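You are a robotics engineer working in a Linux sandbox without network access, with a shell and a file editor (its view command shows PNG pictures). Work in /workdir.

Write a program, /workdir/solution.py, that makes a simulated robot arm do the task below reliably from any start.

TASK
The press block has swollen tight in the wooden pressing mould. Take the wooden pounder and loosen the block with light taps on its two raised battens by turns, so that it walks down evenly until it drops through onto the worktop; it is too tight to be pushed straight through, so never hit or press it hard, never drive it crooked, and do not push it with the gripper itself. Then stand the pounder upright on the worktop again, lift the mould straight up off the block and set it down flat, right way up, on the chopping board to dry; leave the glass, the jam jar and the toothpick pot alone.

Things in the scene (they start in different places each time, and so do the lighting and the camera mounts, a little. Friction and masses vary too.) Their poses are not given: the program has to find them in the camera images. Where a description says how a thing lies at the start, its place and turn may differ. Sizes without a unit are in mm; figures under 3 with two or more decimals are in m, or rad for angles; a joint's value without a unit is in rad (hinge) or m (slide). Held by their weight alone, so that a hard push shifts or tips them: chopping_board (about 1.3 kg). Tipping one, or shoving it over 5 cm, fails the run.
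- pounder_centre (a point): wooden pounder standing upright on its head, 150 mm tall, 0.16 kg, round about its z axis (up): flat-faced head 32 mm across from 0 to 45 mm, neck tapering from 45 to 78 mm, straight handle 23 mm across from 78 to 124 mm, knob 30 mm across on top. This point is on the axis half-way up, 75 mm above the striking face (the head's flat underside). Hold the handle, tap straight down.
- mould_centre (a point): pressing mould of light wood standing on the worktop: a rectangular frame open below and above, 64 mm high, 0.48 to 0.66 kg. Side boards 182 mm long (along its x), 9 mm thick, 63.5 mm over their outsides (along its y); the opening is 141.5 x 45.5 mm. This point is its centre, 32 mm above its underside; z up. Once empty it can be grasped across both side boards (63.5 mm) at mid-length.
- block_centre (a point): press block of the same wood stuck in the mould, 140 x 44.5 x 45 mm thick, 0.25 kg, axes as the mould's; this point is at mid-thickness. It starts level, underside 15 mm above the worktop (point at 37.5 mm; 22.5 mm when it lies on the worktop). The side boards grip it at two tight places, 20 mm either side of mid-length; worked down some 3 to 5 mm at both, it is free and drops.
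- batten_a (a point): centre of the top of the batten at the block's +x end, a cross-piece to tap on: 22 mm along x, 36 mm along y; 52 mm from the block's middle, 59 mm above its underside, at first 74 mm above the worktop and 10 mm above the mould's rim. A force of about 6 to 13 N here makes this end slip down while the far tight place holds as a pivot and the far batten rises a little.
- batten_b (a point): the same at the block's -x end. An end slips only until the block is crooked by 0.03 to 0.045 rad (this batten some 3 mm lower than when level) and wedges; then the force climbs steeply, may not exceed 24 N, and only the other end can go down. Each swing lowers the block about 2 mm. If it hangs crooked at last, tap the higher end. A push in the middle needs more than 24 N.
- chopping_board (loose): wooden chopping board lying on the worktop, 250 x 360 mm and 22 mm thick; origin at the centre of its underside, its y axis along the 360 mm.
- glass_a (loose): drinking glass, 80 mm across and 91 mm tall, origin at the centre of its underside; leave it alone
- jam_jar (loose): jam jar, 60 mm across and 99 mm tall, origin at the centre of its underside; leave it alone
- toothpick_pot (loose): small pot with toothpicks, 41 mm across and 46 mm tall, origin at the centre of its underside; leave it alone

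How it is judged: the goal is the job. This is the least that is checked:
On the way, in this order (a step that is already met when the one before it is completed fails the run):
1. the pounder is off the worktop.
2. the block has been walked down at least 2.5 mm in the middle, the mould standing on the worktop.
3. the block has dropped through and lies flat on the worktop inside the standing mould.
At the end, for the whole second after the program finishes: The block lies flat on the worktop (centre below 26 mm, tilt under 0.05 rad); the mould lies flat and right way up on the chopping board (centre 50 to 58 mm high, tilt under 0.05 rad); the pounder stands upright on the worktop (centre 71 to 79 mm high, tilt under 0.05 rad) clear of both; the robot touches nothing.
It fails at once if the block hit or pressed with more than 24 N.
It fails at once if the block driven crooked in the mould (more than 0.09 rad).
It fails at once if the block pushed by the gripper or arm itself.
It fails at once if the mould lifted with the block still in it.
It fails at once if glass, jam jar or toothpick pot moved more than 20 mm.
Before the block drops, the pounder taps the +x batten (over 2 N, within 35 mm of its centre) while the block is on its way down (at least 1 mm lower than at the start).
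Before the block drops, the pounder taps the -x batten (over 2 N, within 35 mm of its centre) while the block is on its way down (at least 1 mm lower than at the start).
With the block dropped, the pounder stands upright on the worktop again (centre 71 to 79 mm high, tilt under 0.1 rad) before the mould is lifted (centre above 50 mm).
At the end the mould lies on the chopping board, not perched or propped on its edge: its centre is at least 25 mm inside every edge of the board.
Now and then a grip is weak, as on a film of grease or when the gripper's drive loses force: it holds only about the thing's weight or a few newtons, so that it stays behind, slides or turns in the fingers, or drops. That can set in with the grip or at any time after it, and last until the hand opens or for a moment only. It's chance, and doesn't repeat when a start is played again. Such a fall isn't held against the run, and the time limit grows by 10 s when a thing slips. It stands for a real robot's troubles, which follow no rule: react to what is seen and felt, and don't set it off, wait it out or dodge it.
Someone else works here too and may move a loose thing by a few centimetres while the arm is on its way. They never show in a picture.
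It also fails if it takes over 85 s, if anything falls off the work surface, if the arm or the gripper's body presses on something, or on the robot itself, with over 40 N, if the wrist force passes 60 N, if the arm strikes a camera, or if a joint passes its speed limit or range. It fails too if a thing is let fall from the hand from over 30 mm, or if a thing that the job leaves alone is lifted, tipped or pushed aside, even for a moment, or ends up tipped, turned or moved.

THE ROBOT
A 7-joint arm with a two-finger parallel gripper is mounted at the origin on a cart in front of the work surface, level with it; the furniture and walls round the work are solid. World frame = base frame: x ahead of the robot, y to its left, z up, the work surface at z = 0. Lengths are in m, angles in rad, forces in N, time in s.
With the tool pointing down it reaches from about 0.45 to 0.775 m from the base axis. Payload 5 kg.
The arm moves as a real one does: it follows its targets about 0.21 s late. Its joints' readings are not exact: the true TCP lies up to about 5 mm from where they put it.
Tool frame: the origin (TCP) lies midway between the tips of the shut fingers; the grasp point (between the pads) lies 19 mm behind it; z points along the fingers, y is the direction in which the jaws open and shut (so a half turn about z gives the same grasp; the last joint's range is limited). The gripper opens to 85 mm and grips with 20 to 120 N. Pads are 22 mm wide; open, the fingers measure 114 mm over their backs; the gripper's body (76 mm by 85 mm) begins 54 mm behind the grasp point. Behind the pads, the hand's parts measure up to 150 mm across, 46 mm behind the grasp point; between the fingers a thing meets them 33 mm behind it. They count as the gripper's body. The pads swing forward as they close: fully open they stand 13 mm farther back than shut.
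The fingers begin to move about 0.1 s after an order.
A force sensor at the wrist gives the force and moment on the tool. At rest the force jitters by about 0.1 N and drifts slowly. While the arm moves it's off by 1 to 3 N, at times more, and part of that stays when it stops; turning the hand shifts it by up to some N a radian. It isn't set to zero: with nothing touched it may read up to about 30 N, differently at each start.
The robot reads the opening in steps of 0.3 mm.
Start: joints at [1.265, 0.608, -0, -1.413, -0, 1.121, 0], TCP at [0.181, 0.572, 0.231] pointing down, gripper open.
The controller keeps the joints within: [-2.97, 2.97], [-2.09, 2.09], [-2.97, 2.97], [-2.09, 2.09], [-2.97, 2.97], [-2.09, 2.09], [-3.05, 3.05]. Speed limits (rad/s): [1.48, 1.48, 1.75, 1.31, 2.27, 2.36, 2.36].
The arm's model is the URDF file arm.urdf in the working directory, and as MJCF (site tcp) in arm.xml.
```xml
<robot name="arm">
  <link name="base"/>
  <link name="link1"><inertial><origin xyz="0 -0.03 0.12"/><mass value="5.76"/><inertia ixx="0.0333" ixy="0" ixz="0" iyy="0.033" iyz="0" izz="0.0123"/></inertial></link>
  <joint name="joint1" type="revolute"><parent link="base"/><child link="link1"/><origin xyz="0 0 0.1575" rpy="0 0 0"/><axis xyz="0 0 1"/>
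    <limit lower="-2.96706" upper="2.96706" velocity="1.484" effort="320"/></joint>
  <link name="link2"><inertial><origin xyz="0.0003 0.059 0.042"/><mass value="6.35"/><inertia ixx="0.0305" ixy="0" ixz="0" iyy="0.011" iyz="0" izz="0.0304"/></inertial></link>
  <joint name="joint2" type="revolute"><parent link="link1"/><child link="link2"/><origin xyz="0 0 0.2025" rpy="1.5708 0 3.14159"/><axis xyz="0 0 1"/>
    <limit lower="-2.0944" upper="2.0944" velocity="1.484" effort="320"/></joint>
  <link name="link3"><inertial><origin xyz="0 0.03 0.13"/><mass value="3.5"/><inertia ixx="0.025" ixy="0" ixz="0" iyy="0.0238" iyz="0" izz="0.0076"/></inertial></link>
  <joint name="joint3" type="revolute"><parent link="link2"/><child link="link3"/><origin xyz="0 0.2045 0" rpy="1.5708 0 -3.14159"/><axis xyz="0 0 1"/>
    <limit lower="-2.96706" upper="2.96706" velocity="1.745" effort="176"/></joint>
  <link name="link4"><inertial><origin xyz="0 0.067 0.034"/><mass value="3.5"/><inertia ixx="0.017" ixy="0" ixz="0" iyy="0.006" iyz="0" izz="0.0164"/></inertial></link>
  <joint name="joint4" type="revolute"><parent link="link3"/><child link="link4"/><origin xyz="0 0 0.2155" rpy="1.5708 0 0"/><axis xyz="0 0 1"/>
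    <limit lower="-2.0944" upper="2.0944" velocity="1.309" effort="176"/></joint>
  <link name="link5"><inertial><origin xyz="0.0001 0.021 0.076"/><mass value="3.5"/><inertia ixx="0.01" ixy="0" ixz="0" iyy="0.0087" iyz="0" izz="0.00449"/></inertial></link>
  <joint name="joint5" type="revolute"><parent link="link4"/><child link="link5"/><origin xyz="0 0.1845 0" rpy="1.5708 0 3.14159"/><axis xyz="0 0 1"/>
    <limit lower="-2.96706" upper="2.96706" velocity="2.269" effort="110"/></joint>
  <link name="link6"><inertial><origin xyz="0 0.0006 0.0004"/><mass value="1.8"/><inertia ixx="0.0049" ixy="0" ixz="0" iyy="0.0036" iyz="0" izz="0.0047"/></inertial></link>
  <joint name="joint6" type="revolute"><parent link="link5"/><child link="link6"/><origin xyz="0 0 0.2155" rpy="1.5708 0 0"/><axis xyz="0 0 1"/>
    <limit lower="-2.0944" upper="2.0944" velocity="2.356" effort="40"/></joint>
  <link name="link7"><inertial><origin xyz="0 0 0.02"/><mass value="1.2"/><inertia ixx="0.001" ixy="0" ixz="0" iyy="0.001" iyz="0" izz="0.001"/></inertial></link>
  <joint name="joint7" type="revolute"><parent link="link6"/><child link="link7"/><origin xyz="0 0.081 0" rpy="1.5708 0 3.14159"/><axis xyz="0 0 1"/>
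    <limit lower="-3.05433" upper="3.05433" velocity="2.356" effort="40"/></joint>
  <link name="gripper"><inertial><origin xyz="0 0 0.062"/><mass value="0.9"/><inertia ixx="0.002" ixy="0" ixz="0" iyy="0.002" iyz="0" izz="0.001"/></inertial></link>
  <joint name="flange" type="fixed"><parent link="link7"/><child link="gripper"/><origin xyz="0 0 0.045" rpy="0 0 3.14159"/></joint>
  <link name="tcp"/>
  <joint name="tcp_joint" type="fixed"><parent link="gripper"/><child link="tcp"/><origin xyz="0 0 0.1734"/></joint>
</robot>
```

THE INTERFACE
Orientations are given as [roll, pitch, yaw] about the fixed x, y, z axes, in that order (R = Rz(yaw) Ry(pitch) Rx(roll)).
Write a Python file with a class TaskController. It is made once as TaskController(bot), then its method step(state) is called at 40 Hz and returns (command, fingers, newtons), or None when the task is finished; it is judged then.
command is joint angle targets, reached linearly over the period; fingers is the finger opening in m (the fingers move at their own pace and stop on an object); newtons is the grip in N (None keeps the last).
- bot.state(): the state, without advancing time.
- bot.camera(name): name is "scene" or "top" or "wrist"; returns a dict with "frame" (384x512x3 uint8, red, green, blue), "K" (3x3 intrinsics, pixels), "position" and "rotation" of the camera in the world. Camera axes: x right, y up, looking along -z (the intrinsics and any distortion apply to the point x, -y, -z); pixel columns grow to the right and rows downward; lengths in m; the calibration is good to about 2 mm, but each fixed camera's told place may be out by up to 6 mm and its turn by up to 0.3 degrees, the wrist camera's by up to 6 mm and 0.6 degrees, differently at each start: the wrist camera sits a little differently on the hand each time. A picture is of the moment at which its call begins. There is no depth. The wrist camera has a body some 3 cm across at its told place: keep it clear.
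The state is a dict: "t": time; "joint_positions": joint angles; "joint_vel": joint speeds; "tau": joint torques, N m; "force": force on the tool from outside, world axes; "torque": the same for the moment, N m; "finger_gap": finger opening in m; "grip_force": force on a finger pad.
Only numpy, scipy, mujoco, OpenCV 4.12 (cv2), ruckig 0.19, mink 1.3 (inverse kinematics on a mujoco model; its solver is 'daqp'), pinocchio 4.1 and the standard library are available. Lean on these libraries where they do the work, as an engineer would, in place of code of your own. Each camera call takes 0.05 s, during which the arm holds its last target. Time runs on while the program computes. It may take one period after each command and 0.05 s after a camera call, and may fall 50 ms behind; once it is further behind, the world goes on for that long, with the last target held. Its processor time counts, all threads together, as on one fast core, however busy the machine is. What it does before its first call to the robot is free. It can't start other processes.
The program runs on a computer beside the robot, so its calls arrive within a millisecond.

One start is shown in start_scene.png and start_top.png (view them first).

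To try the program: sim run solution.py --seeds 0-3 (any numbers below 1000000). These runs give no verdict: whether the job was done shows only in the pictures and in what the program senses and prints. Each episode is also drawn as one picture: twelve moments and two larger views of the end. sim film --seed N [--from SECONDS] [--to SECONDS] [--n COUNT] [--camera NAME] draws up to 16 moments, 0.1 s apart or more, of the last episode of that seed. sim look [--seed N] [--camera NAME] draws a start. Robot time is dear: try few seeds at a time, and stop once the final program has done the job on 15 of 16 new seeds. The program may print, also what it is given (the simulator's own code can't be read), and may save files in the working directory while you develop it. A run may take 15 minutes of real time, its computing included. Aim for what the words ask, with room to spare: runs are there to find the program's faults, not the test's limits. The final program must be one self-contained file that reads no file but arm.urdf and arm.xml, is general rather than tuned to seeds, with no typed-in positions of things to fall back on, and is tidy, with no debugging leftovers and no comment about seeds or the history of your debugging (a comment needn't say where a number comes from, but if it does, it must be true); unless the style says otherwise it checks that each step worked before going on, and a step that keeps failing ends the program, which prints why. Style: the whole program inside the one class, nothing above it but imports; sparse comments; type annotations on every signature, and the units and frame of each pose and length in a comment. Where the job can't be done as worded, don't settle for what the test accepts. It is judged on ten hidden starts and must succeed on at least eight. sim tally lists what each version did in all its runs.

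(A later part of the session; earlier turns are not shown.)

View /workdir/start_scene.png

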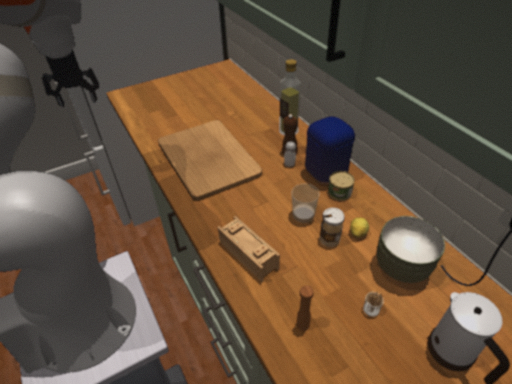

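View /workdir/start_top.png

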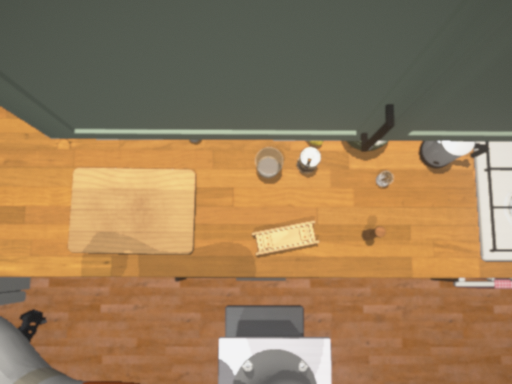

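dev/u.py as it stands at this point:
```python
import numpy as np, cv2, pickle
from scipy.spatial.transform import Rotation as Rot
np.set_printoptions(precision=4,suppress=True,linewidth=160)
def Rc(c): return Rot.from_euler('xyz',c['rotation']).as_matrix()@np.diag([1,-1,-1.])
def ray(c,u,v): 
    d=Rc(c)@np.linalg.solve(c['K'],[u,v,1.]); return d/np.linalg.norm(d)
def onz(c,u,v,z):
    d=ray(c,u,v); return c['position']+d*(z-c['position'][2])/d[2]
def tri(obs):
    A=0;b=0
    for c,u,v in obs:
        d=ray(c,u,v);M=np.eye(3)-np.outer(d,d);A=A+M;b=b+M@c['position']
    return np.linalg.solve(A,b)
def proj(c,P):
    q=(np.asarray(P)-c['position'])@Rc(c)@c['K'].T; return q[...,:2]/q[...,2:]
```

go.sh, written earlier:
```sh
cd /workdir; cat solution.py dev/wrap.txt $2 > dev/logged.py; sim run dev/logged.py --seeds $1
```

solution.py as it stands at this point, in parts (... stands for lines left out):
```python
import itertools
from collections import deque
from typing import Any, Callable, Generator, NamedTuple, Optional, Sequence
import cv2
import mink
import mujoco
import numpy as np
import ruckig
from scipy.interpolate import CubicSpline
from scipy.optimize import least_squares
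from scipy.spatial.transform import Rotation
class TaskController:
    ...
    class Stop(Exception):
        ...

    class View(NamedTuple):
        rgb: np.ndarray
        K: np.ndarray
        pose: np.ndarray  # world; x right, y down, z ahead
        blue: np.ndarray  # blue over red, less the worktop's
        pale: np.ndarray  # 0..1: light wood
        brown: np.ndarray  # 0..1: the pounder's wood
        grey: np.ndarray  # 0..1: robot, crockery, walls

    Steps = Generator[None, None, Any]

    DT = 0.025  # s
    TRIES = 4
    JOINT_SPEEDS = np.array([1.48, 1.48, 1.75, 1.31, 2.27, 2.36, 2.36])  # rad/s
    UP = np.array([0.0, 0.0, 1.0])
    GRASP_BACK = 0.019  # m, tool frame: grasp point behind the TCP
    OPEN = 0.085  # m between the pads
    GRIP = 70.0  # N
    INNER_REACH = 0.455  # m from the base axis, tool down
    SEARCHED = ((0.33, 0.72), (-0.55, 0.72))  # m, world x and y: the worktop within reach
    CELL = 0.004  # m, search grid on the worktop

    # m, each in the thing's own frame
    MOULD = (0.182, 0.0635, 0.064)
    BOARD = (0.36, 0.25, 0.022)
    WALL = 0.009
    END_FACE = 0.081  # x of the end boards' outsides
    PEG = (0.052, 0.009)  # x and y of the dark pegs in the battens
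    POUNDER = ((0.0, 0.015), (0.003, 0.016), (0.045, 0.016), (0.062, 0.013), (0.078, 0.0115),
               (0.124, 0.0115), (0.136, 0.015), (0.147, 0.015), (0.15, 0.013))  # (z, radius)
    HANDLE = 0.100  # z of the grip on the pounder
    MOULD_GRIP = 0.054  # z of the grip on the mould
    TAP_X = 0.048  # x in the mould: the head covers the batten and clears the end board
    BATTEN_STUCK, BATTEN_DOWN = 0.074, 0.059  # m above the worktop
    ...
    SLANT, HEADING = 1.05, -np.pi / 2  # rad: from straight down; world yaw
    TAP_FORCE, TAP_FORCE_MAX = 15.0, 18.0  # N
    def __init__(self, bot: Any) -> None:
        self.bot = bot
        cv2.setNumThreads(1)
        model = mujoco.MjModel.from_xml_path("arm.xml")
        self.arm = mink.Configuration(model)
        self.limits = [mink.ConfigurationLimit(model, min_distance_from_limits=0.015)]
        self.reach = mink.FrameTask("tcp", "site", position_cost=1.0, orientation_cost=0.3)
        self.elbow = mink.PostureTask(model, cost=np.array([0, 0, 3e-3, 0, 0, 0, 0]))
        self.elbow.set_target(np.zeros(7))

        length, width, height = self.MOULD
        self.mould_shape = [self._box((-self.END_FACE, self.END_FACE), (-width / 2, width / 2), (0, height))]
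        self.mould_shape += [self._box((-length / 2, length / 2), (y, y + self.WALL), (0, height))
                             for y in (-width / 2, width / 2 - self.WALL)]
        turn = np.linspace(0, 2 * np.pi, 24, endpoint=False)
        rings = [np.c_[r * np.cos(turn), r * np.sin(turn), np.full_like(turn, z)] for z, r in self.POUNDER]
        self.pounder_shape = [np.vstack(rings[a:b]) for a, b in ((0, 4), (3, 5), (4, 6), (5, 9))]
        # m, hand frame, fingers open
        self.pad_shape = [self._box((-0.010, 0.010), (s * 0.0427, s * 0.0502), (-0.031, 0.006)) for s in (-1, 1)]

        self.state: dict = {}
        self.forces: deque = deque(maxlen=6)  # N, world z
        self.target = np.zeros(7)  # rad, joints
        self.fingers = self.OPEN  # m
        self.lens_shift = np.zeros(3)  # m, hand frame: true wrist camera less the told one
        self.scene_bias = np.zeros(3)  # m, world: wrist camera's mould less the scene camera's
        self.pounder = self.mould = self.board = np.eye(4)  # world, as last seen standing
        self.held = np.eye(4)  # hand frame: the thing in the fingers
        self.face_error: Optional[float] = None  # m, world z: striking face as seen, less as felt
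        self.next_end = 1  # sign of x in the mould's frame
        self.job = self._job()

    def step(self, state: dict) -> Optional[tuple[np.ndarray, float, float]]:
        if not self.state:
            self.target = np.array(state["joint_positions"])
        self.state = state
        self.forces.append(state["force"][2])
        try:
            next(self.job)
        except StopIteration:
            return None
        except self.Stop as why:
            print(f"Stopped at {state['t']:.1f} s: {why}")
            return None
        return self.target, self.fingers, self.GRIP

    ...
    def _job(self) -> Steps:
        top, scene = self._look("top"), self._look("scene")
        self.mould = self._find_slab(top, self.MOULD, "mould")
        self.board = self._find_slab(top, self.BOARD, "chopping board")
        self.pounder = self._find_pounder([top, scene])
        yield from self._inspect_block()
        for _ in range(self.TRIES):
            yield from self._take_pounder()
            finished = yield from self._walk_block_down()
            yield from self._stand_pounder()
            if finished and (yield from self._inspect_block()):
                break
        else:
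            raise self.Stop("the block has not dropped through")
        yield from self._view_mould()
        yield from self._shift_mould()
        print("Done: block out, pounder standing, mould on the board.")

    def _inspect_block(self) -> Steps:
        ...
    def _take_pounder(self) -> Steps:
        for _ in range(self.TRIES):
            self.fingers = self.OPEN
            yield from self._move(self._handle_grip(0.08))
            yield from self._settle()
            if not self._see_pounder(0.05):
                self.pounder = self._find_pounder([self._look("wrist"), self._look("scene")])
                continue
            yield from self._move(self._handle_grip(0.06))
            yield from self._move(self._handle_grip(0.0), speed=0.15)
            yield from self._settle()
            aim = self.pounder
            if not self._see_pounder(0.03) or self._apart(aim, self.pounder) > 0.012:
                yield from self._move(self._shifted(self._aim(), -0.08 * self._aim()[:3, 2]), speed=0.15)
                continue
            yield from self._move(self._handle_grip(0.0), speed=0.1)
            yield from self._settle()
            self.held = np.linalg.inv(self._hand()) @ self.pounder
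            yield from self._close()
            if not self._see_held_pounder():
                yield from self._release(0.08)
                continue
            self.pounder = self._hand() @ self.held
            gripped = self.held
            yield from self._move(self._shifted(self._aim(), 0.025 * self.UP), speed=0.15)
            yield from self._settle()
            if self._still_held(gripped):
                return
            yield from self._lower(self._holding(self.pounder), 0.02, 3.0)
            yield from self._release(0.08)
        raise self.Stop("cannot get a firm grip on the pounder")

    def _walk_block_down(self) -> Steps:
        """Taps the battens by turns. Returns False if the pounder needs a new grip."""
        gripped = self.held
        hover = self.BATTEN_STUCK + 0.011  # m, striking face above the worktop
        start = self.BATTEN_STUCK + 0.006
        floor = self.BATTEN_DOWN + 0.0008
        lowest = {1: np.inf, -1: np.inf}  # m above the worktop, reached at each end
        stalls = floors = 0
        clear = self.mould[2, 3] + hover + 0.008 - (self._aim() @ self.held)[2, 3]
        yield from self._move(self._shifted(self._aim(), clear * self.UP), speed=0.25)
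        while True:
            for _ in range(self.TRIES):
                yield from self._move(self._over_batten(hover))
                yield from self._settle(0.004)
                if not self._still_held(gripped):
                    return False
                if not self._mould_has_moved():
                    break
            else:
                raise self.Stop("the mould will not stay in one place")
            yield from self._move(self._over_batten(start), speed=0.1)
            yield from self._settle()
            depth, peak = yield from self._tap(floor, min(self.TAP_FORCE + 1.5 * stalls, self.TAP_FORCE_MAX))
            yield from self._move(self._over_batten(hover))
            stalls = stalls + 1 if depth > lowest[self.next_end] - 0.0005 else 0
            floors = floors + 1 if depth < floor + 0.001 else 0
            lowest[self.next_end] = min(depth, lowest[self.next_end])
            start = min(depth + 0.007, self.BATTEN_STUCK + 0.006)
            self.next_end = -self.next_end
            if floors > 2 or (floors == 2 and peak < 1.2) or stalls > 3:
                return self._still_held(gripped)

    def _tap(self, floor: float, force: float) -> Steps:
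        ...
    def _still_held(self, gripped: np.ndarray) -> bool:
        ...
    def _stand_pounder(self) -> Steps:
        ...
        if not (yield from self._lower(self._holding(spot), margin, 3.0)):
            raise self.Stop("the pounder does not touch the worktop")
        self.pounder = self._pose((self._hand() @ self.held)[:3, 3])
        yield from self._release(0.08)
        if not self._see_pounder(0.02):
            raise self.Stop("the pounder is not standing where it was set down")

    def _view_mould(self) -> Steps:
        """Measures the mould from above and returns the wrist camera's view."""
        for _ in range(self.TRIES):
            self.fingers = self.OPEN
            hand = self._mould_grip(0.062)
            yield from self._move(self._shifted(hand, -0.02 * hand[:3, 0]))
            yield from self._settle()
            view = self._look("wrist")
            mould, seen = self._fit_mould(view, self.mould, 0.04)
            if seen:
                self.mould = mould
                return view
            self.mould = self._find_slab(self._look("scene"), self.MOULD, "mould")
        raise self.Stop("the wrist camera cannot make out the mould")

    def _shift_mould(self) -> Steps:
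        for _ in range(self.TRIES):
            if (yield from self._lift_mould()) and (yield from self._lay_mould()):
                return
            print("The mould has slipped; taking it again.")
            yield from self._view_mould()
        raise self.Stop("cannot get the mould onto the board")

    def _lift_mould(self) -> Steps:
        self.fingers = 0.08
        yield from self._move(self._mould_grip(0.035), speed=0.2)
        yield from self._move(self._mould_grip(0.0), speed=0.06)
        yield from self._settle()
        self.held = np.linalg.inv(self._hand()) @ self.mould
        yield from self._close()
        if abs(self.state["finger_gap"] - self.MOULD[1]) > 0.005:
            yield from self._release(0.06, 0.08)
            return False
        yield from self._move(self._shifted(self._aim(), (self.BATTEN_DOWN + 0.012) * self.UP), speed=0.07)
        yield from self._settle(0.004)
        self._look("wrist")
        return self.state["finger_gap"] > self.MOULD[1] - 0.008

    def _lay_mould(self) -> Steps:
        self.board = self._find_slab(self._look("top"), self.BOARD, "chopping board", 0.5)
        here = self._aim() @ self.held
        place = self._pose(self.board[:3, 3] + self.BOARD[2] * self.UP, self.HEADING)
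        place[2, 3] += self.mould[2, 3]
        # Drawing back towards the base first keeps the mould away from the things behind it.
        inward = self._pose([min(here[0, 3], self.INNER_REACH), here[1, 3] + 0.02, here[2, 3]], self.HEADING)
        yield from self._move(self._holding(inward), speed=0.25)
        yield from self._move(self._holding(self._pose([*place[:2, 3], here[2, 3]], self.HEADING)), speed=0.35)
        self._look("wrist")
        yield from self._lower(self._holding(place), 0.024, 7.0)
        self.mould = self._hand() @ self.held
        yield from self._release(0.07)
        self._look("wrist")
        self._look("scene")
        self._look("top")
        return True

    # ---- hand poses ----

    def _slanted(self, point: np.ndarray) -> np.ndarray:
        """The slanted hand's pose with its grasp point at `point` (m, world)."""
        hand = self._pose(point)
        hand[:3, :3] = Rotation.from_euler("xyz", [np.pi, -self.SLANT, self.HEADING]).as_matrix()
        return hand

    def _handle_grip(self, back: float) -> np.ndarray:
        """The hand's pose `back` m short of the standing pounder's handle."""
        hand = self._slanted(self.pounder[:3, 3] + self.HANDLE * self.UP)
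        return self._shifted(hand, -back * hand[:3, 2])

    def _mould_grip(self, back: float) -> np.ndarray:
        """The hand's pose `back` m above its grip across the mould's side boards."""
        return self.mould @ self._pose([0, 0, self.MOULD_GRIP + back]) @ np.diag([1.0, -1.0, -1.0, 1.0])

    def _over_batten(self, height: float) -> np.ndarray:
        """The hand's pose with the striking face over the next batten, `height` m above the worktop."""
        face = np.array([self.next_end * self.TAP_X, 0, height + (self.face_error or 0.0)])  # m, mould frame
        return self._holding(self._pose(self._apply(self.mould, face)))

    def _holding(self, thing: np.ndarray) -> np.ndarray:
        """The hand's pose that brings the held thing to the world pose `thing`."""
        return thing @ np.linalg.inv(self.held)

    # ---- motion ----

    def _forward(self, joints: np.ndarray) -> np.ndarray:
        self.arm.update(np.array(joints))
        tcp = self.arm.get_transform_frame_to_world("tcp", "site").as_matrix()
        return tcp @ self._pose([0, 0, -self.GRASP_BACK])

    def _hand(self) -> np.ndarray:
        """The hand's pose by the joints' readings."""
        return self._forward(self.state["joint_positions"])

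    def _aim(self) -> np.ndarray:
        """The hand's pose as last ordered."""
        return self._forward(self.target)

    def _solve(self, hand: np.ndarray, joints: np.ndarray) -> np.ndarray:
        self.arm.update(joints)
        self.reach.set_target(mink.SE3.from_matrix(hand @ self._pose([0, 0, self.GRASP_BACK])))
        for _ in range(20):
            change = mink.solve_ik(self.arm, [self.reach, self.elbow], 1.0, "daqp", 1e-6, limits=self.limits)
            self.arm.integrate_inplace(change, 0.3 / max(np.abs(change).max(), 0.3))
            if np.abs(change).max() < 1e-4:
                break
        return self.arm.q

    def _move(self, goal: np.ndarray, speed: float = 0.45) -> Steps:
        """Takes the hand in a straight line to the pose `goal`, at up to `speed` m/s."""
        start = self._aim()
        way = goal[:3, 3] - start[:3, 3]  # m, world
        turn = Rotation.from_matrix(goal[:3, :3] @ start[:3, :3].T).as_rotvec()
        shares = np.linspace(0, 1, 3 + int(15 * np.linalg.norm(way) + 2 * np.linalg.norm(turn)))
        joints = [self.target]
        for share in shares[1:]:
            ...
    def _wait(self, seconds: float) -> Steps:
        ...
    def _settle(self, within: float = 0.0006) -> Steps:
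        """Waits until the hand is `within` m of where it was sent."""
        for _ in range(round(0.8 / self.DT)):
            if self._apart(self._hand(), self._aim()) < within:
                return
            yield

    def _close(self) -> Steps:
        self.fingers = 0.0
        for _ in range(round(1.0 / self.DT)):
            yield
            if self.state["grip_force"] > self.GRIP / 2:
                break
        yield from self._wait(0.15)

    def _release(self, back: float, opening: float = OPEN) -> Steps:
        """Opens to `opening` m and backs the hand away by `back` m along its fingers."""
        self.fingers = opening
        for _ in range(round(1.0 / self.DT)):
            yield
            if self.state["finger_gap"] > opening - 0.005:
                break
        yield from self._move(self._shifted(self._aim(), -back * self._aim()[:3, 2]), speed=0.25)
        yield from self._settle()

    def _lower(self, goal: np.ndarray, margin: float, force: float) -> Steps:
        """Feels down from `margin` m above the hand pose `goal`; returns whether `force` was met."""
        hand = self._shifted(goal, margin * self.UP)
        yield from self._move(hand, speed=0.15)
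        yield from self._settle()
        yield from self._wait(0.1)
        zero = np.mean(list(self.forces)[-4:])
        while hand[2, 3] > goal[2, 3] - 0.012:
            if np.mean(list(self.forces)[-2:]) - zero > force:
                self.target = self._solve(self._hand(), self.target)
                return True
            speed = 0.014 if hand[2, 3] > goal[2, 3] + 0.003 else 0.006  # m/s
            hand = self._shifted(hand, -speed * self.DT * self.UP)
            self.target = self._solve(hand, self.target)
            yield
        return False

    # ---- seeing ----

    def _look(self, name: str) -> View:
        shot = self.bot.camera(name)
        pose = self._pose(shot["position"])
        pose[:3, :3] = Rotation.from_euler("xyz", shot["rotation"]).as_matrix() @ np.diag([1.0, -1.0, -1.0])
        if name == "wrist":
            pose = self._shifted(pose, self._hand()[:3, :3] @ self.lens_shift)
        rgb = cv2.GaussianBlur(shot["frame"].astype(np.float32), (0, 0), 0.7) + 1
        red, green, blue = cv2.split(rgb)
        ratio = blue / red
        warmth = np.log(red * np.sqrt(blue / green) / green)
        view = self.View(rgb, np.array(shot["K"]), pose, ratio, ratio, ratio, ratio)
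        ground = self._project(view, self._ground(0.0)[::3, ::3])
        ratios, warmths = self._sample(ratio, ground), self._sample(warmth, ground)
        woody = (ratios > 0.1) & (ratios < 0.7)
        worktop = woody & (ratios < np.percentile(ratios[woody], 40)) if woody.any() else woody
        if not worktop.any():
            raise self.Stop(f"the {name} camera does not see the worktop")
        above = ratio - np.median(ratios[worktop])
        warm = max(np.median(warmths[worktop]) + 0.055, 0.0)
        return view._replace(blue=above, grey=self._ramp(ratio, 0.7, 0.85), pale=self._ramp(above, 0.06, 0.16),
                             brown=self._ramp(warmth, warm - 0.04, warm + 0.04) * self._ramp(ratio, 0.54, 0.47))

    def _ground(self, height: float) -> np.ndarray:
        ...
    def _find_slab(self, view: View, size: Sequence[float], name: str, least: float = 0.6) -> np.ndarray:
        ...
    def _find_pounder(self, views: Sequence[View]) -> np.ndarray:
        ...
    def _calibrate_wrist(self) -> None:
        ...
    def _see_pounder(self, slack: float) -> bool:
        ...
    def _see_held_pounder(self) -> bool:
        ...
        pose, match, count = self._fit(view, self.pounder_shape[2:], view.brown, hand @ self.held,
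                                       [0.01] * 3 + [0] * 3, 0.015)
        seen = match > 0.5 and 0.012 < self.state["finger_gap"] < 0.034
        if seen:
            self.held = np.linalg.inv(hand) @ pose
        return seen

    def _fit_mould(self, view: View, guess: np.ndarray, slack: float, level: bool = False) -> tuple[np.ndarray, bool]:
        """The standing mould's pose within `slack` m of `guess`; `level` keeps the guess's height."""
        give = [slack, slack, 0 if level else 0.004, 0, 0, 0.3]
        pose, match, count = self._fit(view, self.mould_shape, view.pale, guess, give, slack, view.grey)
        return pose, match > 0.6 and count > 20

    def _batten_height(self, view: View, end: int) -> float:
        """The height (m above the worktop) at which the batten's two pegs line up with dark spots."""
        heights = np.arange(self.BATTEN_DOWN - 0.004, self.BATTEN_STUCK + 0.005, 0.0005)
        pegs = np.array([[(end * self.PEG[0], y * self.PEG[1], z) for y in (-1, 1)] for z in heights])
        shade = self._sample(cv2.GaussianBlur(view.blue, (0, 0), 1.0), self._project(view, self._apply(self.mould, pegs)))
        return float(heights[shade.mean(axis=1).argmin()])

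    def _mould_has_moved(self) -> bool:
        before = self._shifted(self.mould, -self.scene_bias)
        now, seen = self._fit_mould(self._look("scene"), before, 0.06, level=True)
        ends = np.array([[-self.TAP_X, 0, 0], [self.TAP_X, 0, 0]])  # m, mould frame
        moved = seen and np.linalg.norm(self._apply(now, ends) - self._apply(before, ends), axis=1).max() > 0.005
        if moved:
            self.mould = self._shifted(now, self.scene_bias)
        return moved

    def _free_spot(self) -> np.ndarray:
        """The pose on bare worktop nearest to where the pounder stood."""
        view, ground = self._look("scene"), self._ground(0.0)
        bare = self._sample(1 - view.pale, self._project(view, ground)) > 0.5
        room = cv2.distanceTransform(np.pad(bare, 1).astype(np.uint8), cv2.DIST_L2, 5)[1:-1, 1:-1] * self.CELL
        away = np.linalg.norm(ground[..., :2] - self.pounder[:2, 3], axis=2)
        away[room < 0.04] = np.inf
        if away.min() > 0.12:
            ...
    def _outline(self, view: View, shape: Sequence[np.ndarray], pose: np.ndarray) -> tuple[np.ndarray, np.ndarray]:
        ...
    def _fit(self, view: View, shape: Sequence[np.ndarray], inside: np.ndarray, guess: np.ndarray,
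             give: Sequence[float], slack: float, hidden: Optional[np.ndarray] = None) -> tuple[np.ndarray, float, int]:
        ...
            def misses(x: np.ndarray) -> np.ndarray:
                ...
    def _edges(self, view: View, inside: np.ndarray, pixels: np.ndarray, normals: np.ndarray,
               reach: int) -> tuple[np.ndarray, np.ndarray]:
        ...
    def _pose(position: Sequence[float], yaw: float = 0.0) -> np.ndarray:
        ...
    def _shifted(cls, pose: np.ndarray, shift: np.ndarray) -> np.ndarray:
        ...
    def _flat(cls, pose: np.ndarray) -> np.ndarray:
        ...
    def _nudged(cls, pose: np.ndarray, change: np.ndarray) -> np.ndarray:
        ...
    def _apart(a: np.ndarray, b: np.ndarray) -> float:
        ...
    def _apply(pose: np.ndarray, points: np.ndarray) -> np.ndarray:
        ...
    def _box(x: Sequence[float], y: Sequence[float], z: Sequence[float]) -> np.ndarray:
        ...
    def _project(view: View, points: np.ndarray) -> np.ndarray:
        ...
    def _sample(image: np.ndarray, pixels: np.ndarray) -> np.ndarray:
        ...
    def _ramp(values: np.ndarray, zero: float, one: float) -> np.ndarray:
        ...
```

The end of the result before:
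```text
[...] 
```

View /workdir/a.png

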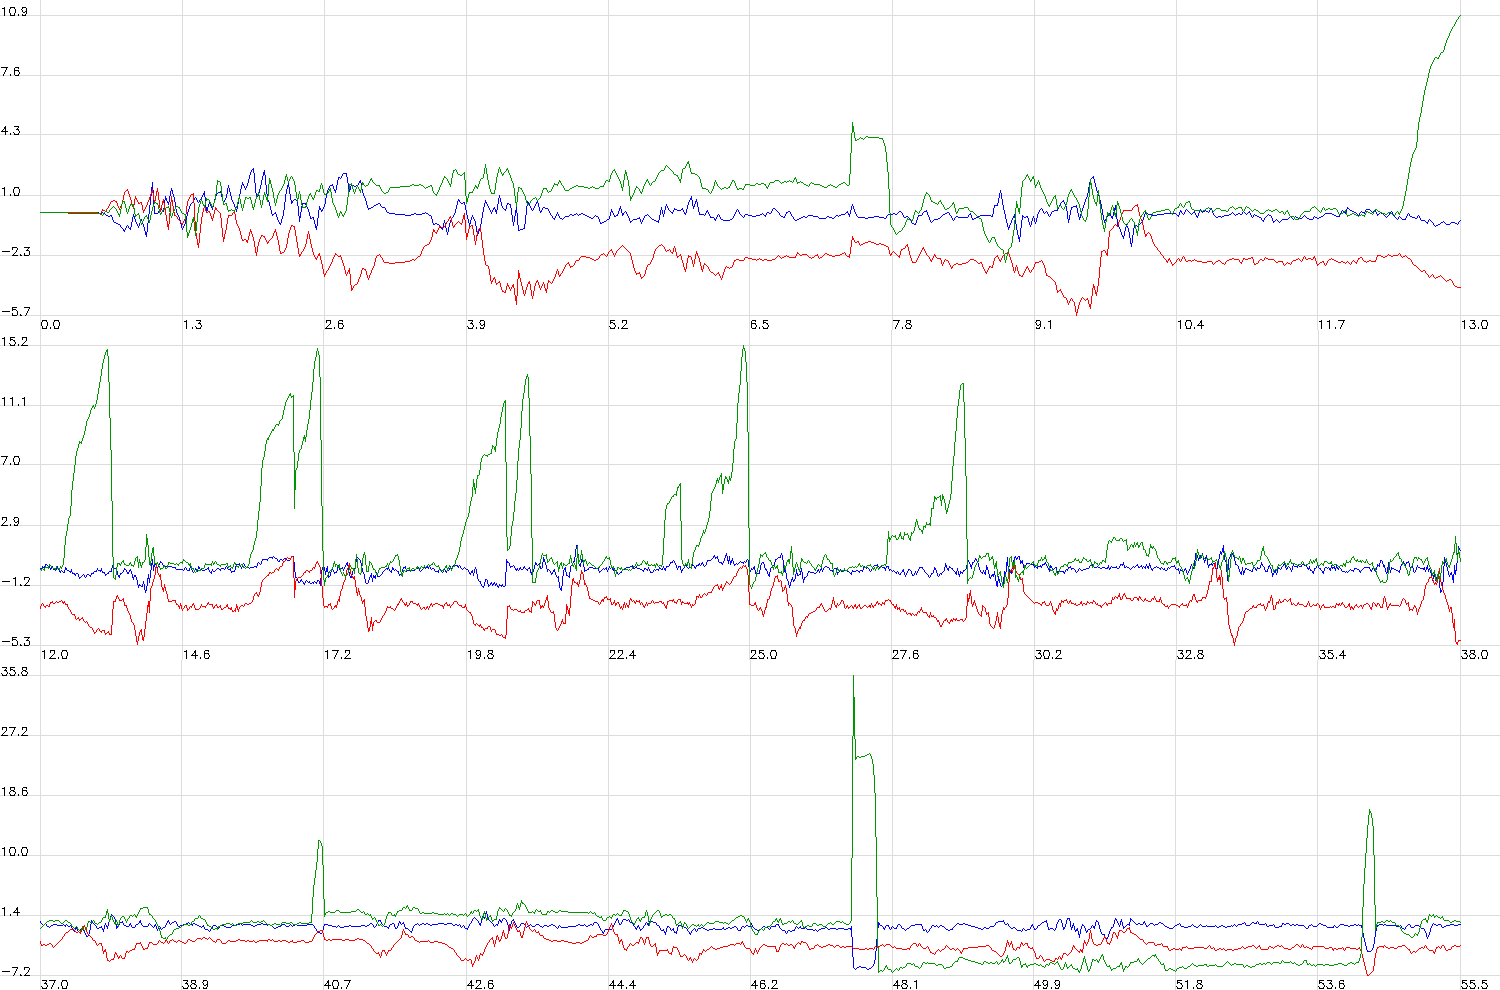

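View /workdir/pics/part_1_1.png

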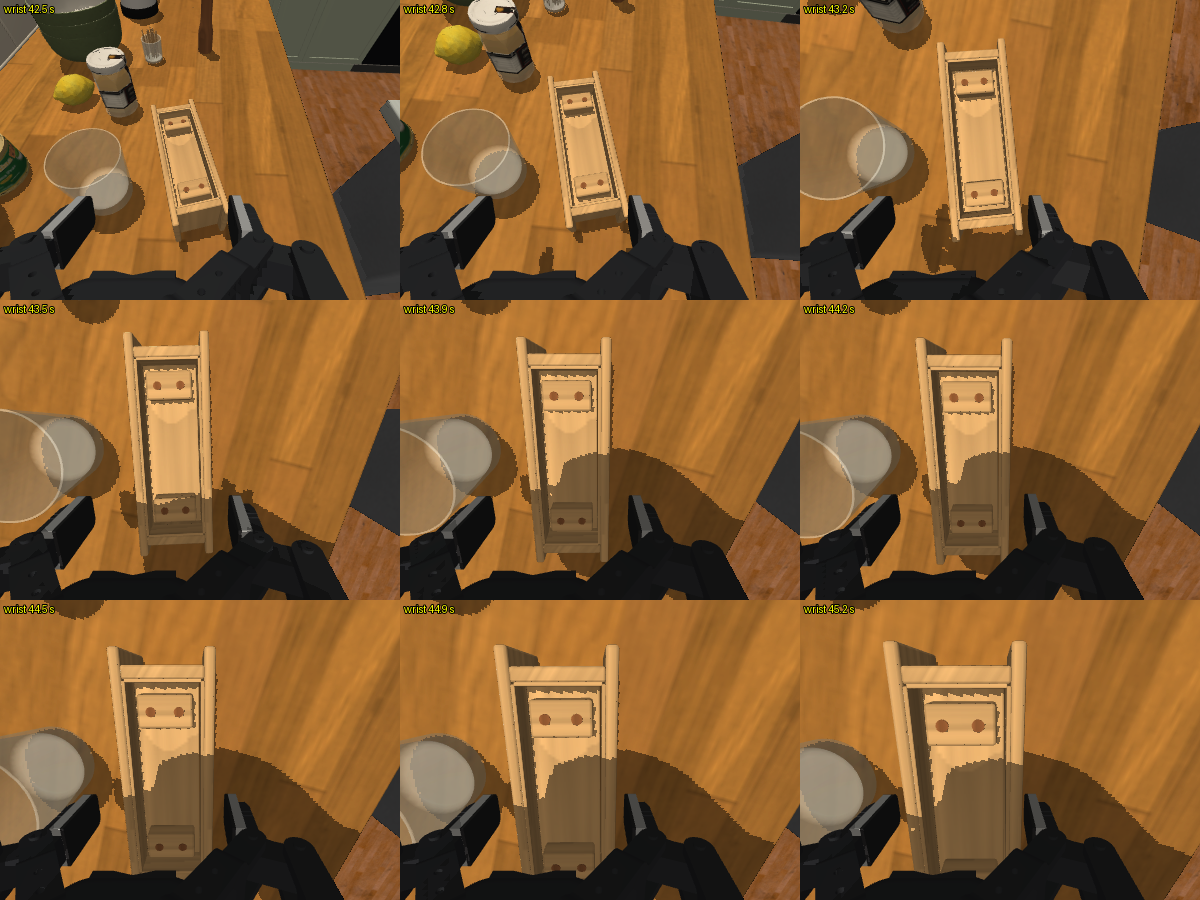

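```bash
cd /workdir && python3 - <<'E'
s=open('dev/wrap.txt').read()
s=s.replace("""        if r is None: _pk.dump((s.L,s.P,s.E),open('dev/log_%s.pkl'%s.name,'wb'))
""","""        if s.n==1: s.f=open('dev/log_%s.pk'%s.name,'wb'); s.k=(0,0)
        _pk.dump((s.L[-1:],s.P[s.k[0]:],s.E[s.k[1]:]),s.f); s.f.flush(); s.k=(len(s.P),len(s.E))
""")
s=s.replace("    def _batten_height","""    def _calibrate_wrist(s):
        super()._calibrate_wrist(); print('lens',(s.lens_shift*1e3).round(1))
    def _batten_height""")
open('dev/wrap.txt','w').write(s)
E
cat > dev/lg.py <<'E'
import sys; sys.path[:0]=['dev','.']
from u import *
import time
from solution import TaskController as T
def load(n):
    if n=='85003old': return pickle.load(open('dev/log_85003.pkl','rb'))
    L,P,E=[],[],[]; f=open(f'dev/log_{n}.pk','rb')
    try:
        while 1: a,b,c=pickle.load(f); L+=a;P+=b;E+=c
    except Exception: pass
    return L,P,E
class Bot:
    def camera(s,n): return s.p
bot=Bot(); c=T(bot)
def view(p):
    bot.p=p; c.state={'joint_positions':p['q'],'finger_gap':p['gap']}; c.lens_shift=p['lens'].copy(); return c._look(p['name'])
def draw(v,shape,pose,txt='',size=400):
    pts,_=c._outline(v,shape,pose); im=v.rgb[...,::-1].clip(0,255).astype(np.uint8)
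    if len(pts)==0: return cv2.resize(im,(size,size))
    px=c._project(v,c._apply(pose,pts)); n=int((px.max(0)-px.min(0)).max())+40; lo=((px.max(0)+px.min(0))/2-n/2).astype(int); f=size/n
    im=cv2.warpAffine(im,np.array([[f,0,-lo[0]*f],[0,f,-lo[1]*f]]),(size,size),flags=cv2.INTER_CUBIC)
    for p in (px-lo)*f: cv2.circle(im,tuple(np.round(p).astype(int)),1,(255,255,0),-1)
    return cv2.putText(im,txt,(3,16),0,.5,(255,255,255),1)
def sheet(ims,n=4,fn='a.png'):
    ims=ims+[ims[0]*0]*(-len(ims)%n); cv2.imwrite(fn,np.vstack([np.hstack(ims[i:i+n]) for i in range(0,len(ims),n)]))
E
python3 - <<'E'
import sys; sys.path[:0]=['dev']
from lg import *
L,P,E=load('85003old'); ims=[]
for p in P[-6:]:
    if p['name']=='top': continue
    v=view(p); r,g,b=cv2.split(v.rgb)
    ims+=[p['frame'][...,::-1]]+[np.clip(x,0,255).astype(np.uint8)[...,None].repeat(3,2) for x in ((b/r-.3)*700,(g/r-.6)*800)]
sheet(ims,3)
E
```

View /workdir/a.png

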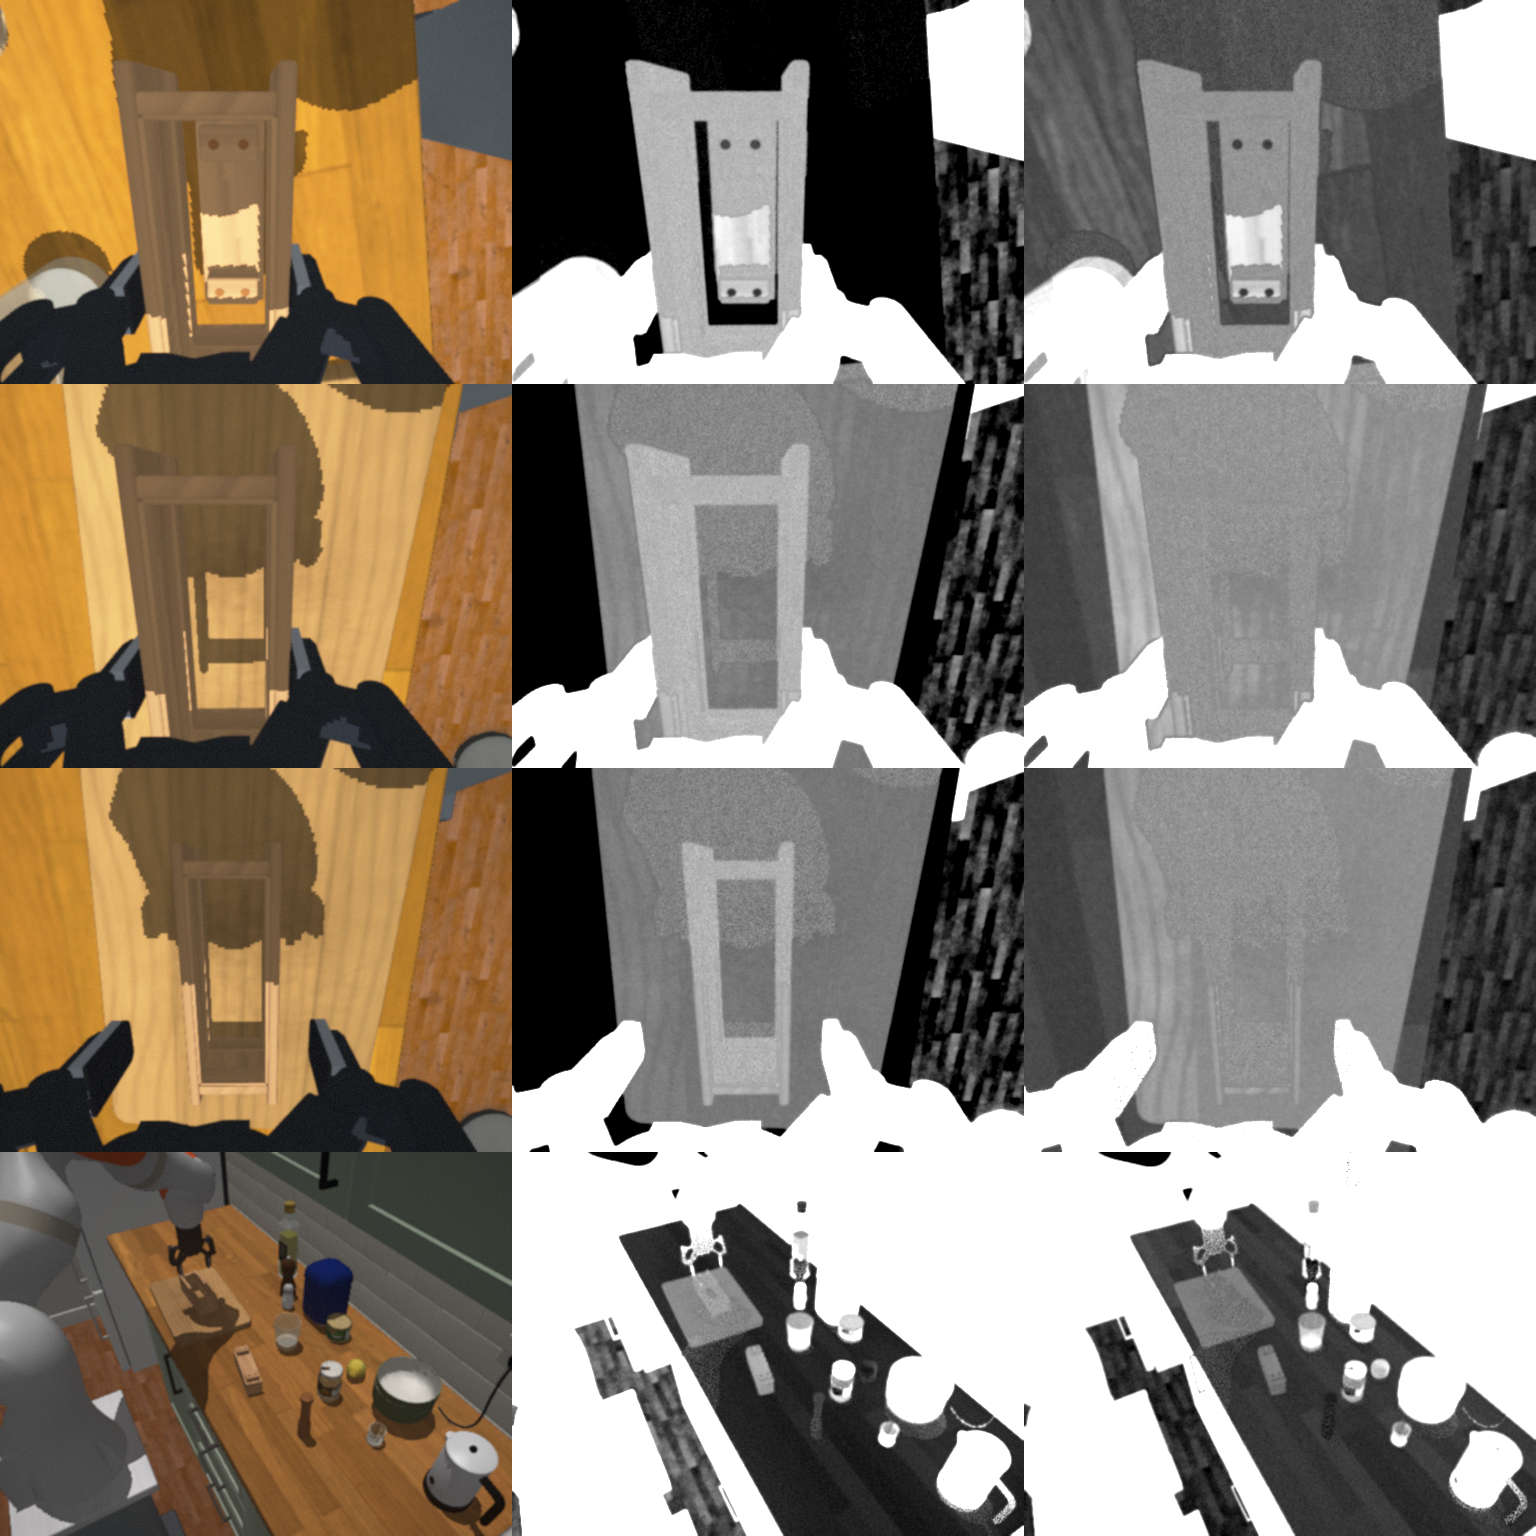

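```bash
cd /workdir && python3 - <<'E'
s=open('solution.py').read()
def between(a,b,new):
    global s
    i=s.index(a); j=s.index(b,i); s=s[:i]+new+s[j:]
def rep(a,b):
    global s
    assert a in s,a
    s=s.replace(a,b)
between("    def _view_mould","    # ---- hand poses",'''    def _shift_mould(self) -> Steps:
        for _ in range(self.TRIES + 1):
            yield from self._view_mould()
            if self._mould_is_on_board():
                return
            if (yield from self._lift_mould()):
                yield from self._lay_mould()
        raise self.Stop("cannot get the mould onto the board")

    def _view_mould(self) -> Steps:
        """Measures the mould from above, whether it stands or has fallen on something."""
        for _ in range(self.TRIES):
            spot = self._flat(self.mould)
            spot[2, 3] = self.mould[2, 3]
            hand = spot @ self._pose([-0.015, 0, self.MOULD_GRIP + 0.062]) @ self.FLIP
            hand[0, 3] = min(hand[0, 3], self.HIGH_REACH) if hand[2, 3] > 0.145 else hand[0, 3]
            yield from self._move(hand)
            yield from self._settle()
            view = self._look("wrist")
            mould, seen = self._fit_mould(view, self.mould, 0.04)
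            if not seen:
                mould, seen = self._fit_fallen_mould(view)
            if seen:
                self.mould = mould
                return
            self.mould = self._find_slab(self._look("scene"), self.MOULD, "mould")
        raise self.Stop("the wrist camera cannot make out the mould")

    def _lift_mould(self) -> Steps:
        """Grips the mould and lifts it straight up, clear of the block. Returns whether it came along."""
        self.fingers = self.MOULD_OPEN
        yield from self._move(self._mould_grip(0.024), speed=0.2)
        yield from self._settle()
        aim = self.mould
        self.mould, seen = self._fit_mould(self._look("wrist"), aim, 0.02)
        if not seen or self._apart(aim, self.mould) > 0.005:
            return False
        if (yield from self._feel(self._mould_grip(0.014), 0.012, 5.0)):
            print("A finger has met the mould's rim.")
            return False
        yield from self._move(self._mould_grip(0.0), speed=0.08)
        yield from self._settle()
        gripped = self.held = np.linalg.inv(self._hand()) @ self.mould
        yield from self._close()
        yield from self._move(self._shifted(self._aim(), 0.008 * self.UP), speed=0.05)
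        self.grip = self.FIRM
        yield from self._settle(0.002)
        if not self._see_held_mould() or self._apart(gripped, self.held) > 0.004:
            print("The mould slips in the fingers.")
            yield from self._lower(self._holding(self.mould), 0.008, 7.0)
            yield from self._release(0.04, self.MOULD_OPEN)
            return False
        for _ in range(self.TRIES):
            corners = self._apply(self._aim() @ self.held, np.vstack(self.mould_shape))
            rise = self.BATTEN_DOWN + 0.012 - corners[:, 2].min()
            if rise < 0.004:
                return True
            if not (yield from self._carry(self._shifted(self._aim(), rise * self.UP), 0.08)):
                return False
            yield from self._settle(0.004)
            self._see_held_mould()
        raise self.Stop("the mould keeps sinking in the fingers")

    def _lay_mould(self) -> Steps:
        here = (self._aim() @ self.held)[:3, 3]
        place = self._pose(self.board[:3, 3] + self.BOARD[2] * self.UP, self.HEADING)
        # Drawing back towards the base first keeps the mould away from the things behind it.
        inward = [min(here[0], self.INNER_REACH), min(here[1] + 0.03, place[1, 3]), here[2]]
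        for point in (inward, [*place[:2, 3], here[2]]):
            if not (yield from self._carry(self._holding(self._pose(point, self.HEADING)), 0.35)):
                return
        yield from self._settle(0.004)
        margin = 0.007 if self._see_held_mould() else 0.03  # m above the board
        yield from self._lower(self._holding(place), margin, 7.0)
        self.mould = self._hand() @ self.held
        yield from self._release(0.05, self.MOULD_OPEN)

    def _carry(self, goal: np.ndarray, speed: float) -> Steps:
        """Moves the held mould to the hand pose `goal`. Returns False if it falls on the way."""
        for _ in self._move(goal, speed):
            yield
            if self.state["finger_gap"] < self.MOULD[1] - 0.012:
                print("The mould has fallen from the fingers.")
                self.mould = self._flat(self._hand() @ self.held)
                self.mould[2, 3] = self.BOARD[2]
                yield from self._release(0.02, self.MOULD_OPEN)
                return False
        return True

    def _mould_is_on_board(self) -> bool:
        centre = self._apply(np.linalg.inv(self.board), self.mould[:3, 3])  # m, board frame
        room = np.array(self.BOARD[:2]) / 2 - np.abs(centre[:2])
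        return room.min() > 0.06 and abs(centre[2] - self.BOARD[2]) < 0.009 and self.mould[2, 2] > np.cos(0.05)

''')
rep("        yield from self._view_mould()\n        yield from self._shift_mould()","        self.board = self._find_slab(self._look(\"scene\"), self.BOARD, \"chopping board\", 0.4)\n        yield from self._shift_mould()")
rep("self._pose([0, 0, self.MOULD_GRIP + back]) @ np.diag([1.0, -1.0, -1.0, 1.0])","self._pose([0, 0, self.MOULD_GRIP + back]) @ self.FLIP")
rep("    GRIP = 70.0  # N\n","    MOULD_OPEN = 0.078  # m\n    SOFT, FIRM = 25.0, 70.0  # N of grip\n")
rep("    GRASP_BACK =","    FLIP = np.diag([1.0, -1.0, -1.0, 1.0])\n    GRASP_BACK =")
rep("    SEARCHED =","    HIGH_REACH = 0.5  # m, world x: beyond it a raised wrist nears the wall cupboard\n    SEARCHED =")
rep("        self.lens_shift = np.zeros","        self.grip = self.SOFT  # N\n        self.lens_shift = np.zeros")
rep("self.fingers, self.GRIP","self.fingers, self.grip")
between("    def _close","    def _release",'''    def _close(self) -> Steps:
        """Closes softly, as the pads swing forward and would press the thing onto the worktop."""
        self.fingers, self.grip = 0.0, self.SOFT
        for _ in range(round(1.5 / self.DT)):
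            yield
            if self.state["grip_force"] > self.SOFT / 2:
                break
        yield from self._wait(0.1)

''')
rep('''            yield from self._close()
            if not self._see_held_pounder():''','''            yield from self._close()
            self.grip = self.FIRM
            yield from self._wait(0.15)
            if not self._see_held_pounder():''')
between("    def _lower","    # ---- seeing",'''    def _lower(self, goal: np.ndarray, margin: float, force: float) -> Steps:
        """Feels down from `margin` m above the hand pose `goal`; returns whether `force` was met."""
        yield from self._move(self._shifted(goal, margin * self.UP), speed=0.15)
        yield from self._settle()
        return (yield from self._feel(self._shifted(goal, -0.012 * self.UP), 0.008 if margin < 0.01 else 0.012, force))

    def _feel(self, goal: np.ndarray, speed: float, force: float) -> Steps:
        """Creeps to the hand pose `goal` at `speed` m/s. Stops and returns True if pushed up by `force`."""
        zero = np.mean(list(self.forces)[-3:])
        for _ in self._move(goal, speed):
            yield
            if np.mean(list(self.forces)[-2:]) - zero > force:
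                self.target = self._solve(self._hand(), self.target)
                return True
        return False

''')
between("    def _fit_mould","    def _batten_height",'''    def _fit_mould(self, view: View, guess: np.ndarray, slack: float, level: bool = False) -> tuple[np.ndarray, bool]:
        """The mould's pose within `slack` m of `guess`, at the same tilt; `level` keeps the height too."""
        give = [slack, slack, 0 if level else 0.004, 0, 0, 0.3]
        pose, match, count = self._fit(view, self.mould_shape, view.pale if level else view.palest, guess, give,
                                       slack, view.grey)
        return pose, match > 0.7 and count > 20

    def _fit_fallen_mould(self, view: View) -> tuple[np.ndarray, bool]:
        """The mould's pose near the last, at any height, turn and slight tilt."""
        guesses = [self._flat(self.mould) @ self._pose([0, 0, z], yaw) for z in (0.0, 0.04) for yaw in (0, -0.25, 0.25)]
        fits = [self._fit(view, self.mould_shape, view.palest, guess, [0.05, 0.05, 0.03, 0.2, 0.2, 0.3], 0.06, view.grey)
                for guess in guesses]
        pose, match, count = max(fits, key=lambda fit: fit[1] * fit[2])
        return pose, match > 0.6 and count > 100

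    def _see_held_mould(self) -> bool:
        view, hand = self._look("wrist"), self._hand()
        pose, match, _ = self._fit(view, self.mould_shape, view.palest, hand @ self.held,
                                   [0.005, 0.005, 0.01, 0.05, 0.05, 0.02], 0.015, view.grey)
        seen = match > 0.6 and abs(self.state["finger_gap"] - self.MOULD[1]) < 0.005
        if seen:
            self.held = np.linalg.inv(hand) @ pose
        return seen

''')
rep("        brown: np.ndarray ","        palest: np.ndarray  # 0..1: the mould's wood rather than the board's\n        brown: np.ndarray ")
rep("pose, ratio, ratio, ratio, ratio)","pose, *[ratio] * 5)")
rep("                             brown=","                             palest=self._ramp(ratio, 0.43, 0.57),\n                             brown=")
rep("start = min(depth + 0.007,","start = min(depth + 0.0065,")
rep('''speed=0.1)
            yield from self._settle()
            depth''','''speed=0.1)
            yield from self._settle(0.0015)
            depth''')
open('solution.py','w').write(s)
E
bash dev/go.sh 1
```

```text
seed 1: ran (82.04 s, 1.39 s of it while the program computed)
  peaks (forces smoothed over 0.04 s; joint_speed as a share of its limit): {'wrist_N': 12.78, 'joint_speed': 0.71}
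  printed:
    log 75859
    lens [-0.7  0.5  9.5]
    lens [-0.7  0.5  9.3]
    lens [-0.7  0.5  9.1]
    t 4.3 batten 1 75.0
    t 4.3 batten -1 69.0
    t 13.6 tap 1 depth 71.1 peak 12.5 err 4.8
    t 17.3 tap -1 depth 70.0 peak 11.8 err 4.8
    t 21.1 tap 1 depth 67.0 peak 8.5 err 4.8
    t 24.8 tap -1 depth 64.4 peak 8.8 err 4.8
    t 28.8 tap 1 depth 60.2 peak 2.4 err 4.8
    t 32.2 tap -1 depth 60.2 peak 0.3 err 4.8
    lens [-0.8  0.5 10.1]
    t 40.4 batten 1 78.0
    t 40.4 batten -1 65.5
    t 52.0 tap 1 depth 60.3 peak 0.5 err 4.8
    t 54.9 tap -1 depth 62.8 peak 3.4 err 4.8
    t 58.6 tap 1 depth 60.3 peak 0.0 err 4.8
    t 61.6 tap -1 depth 62.9 peak 3.9 err 4.8
    t 65.4 tap 1 depth 60.2 peak 0.5 err 4.8
    t 68.3 tap -1 depth 62.9 peak 4.4 err 4.8
    lens [-0.7  0.5  7.7]
    t 76.7 batten 1 60.0
    t 76.7 batten -1 55.0
    Stopped at 80.3 s: cannot find the mould
seed 1 drawn, picture: /workdir/pics/film_7_1.png
1 run
```

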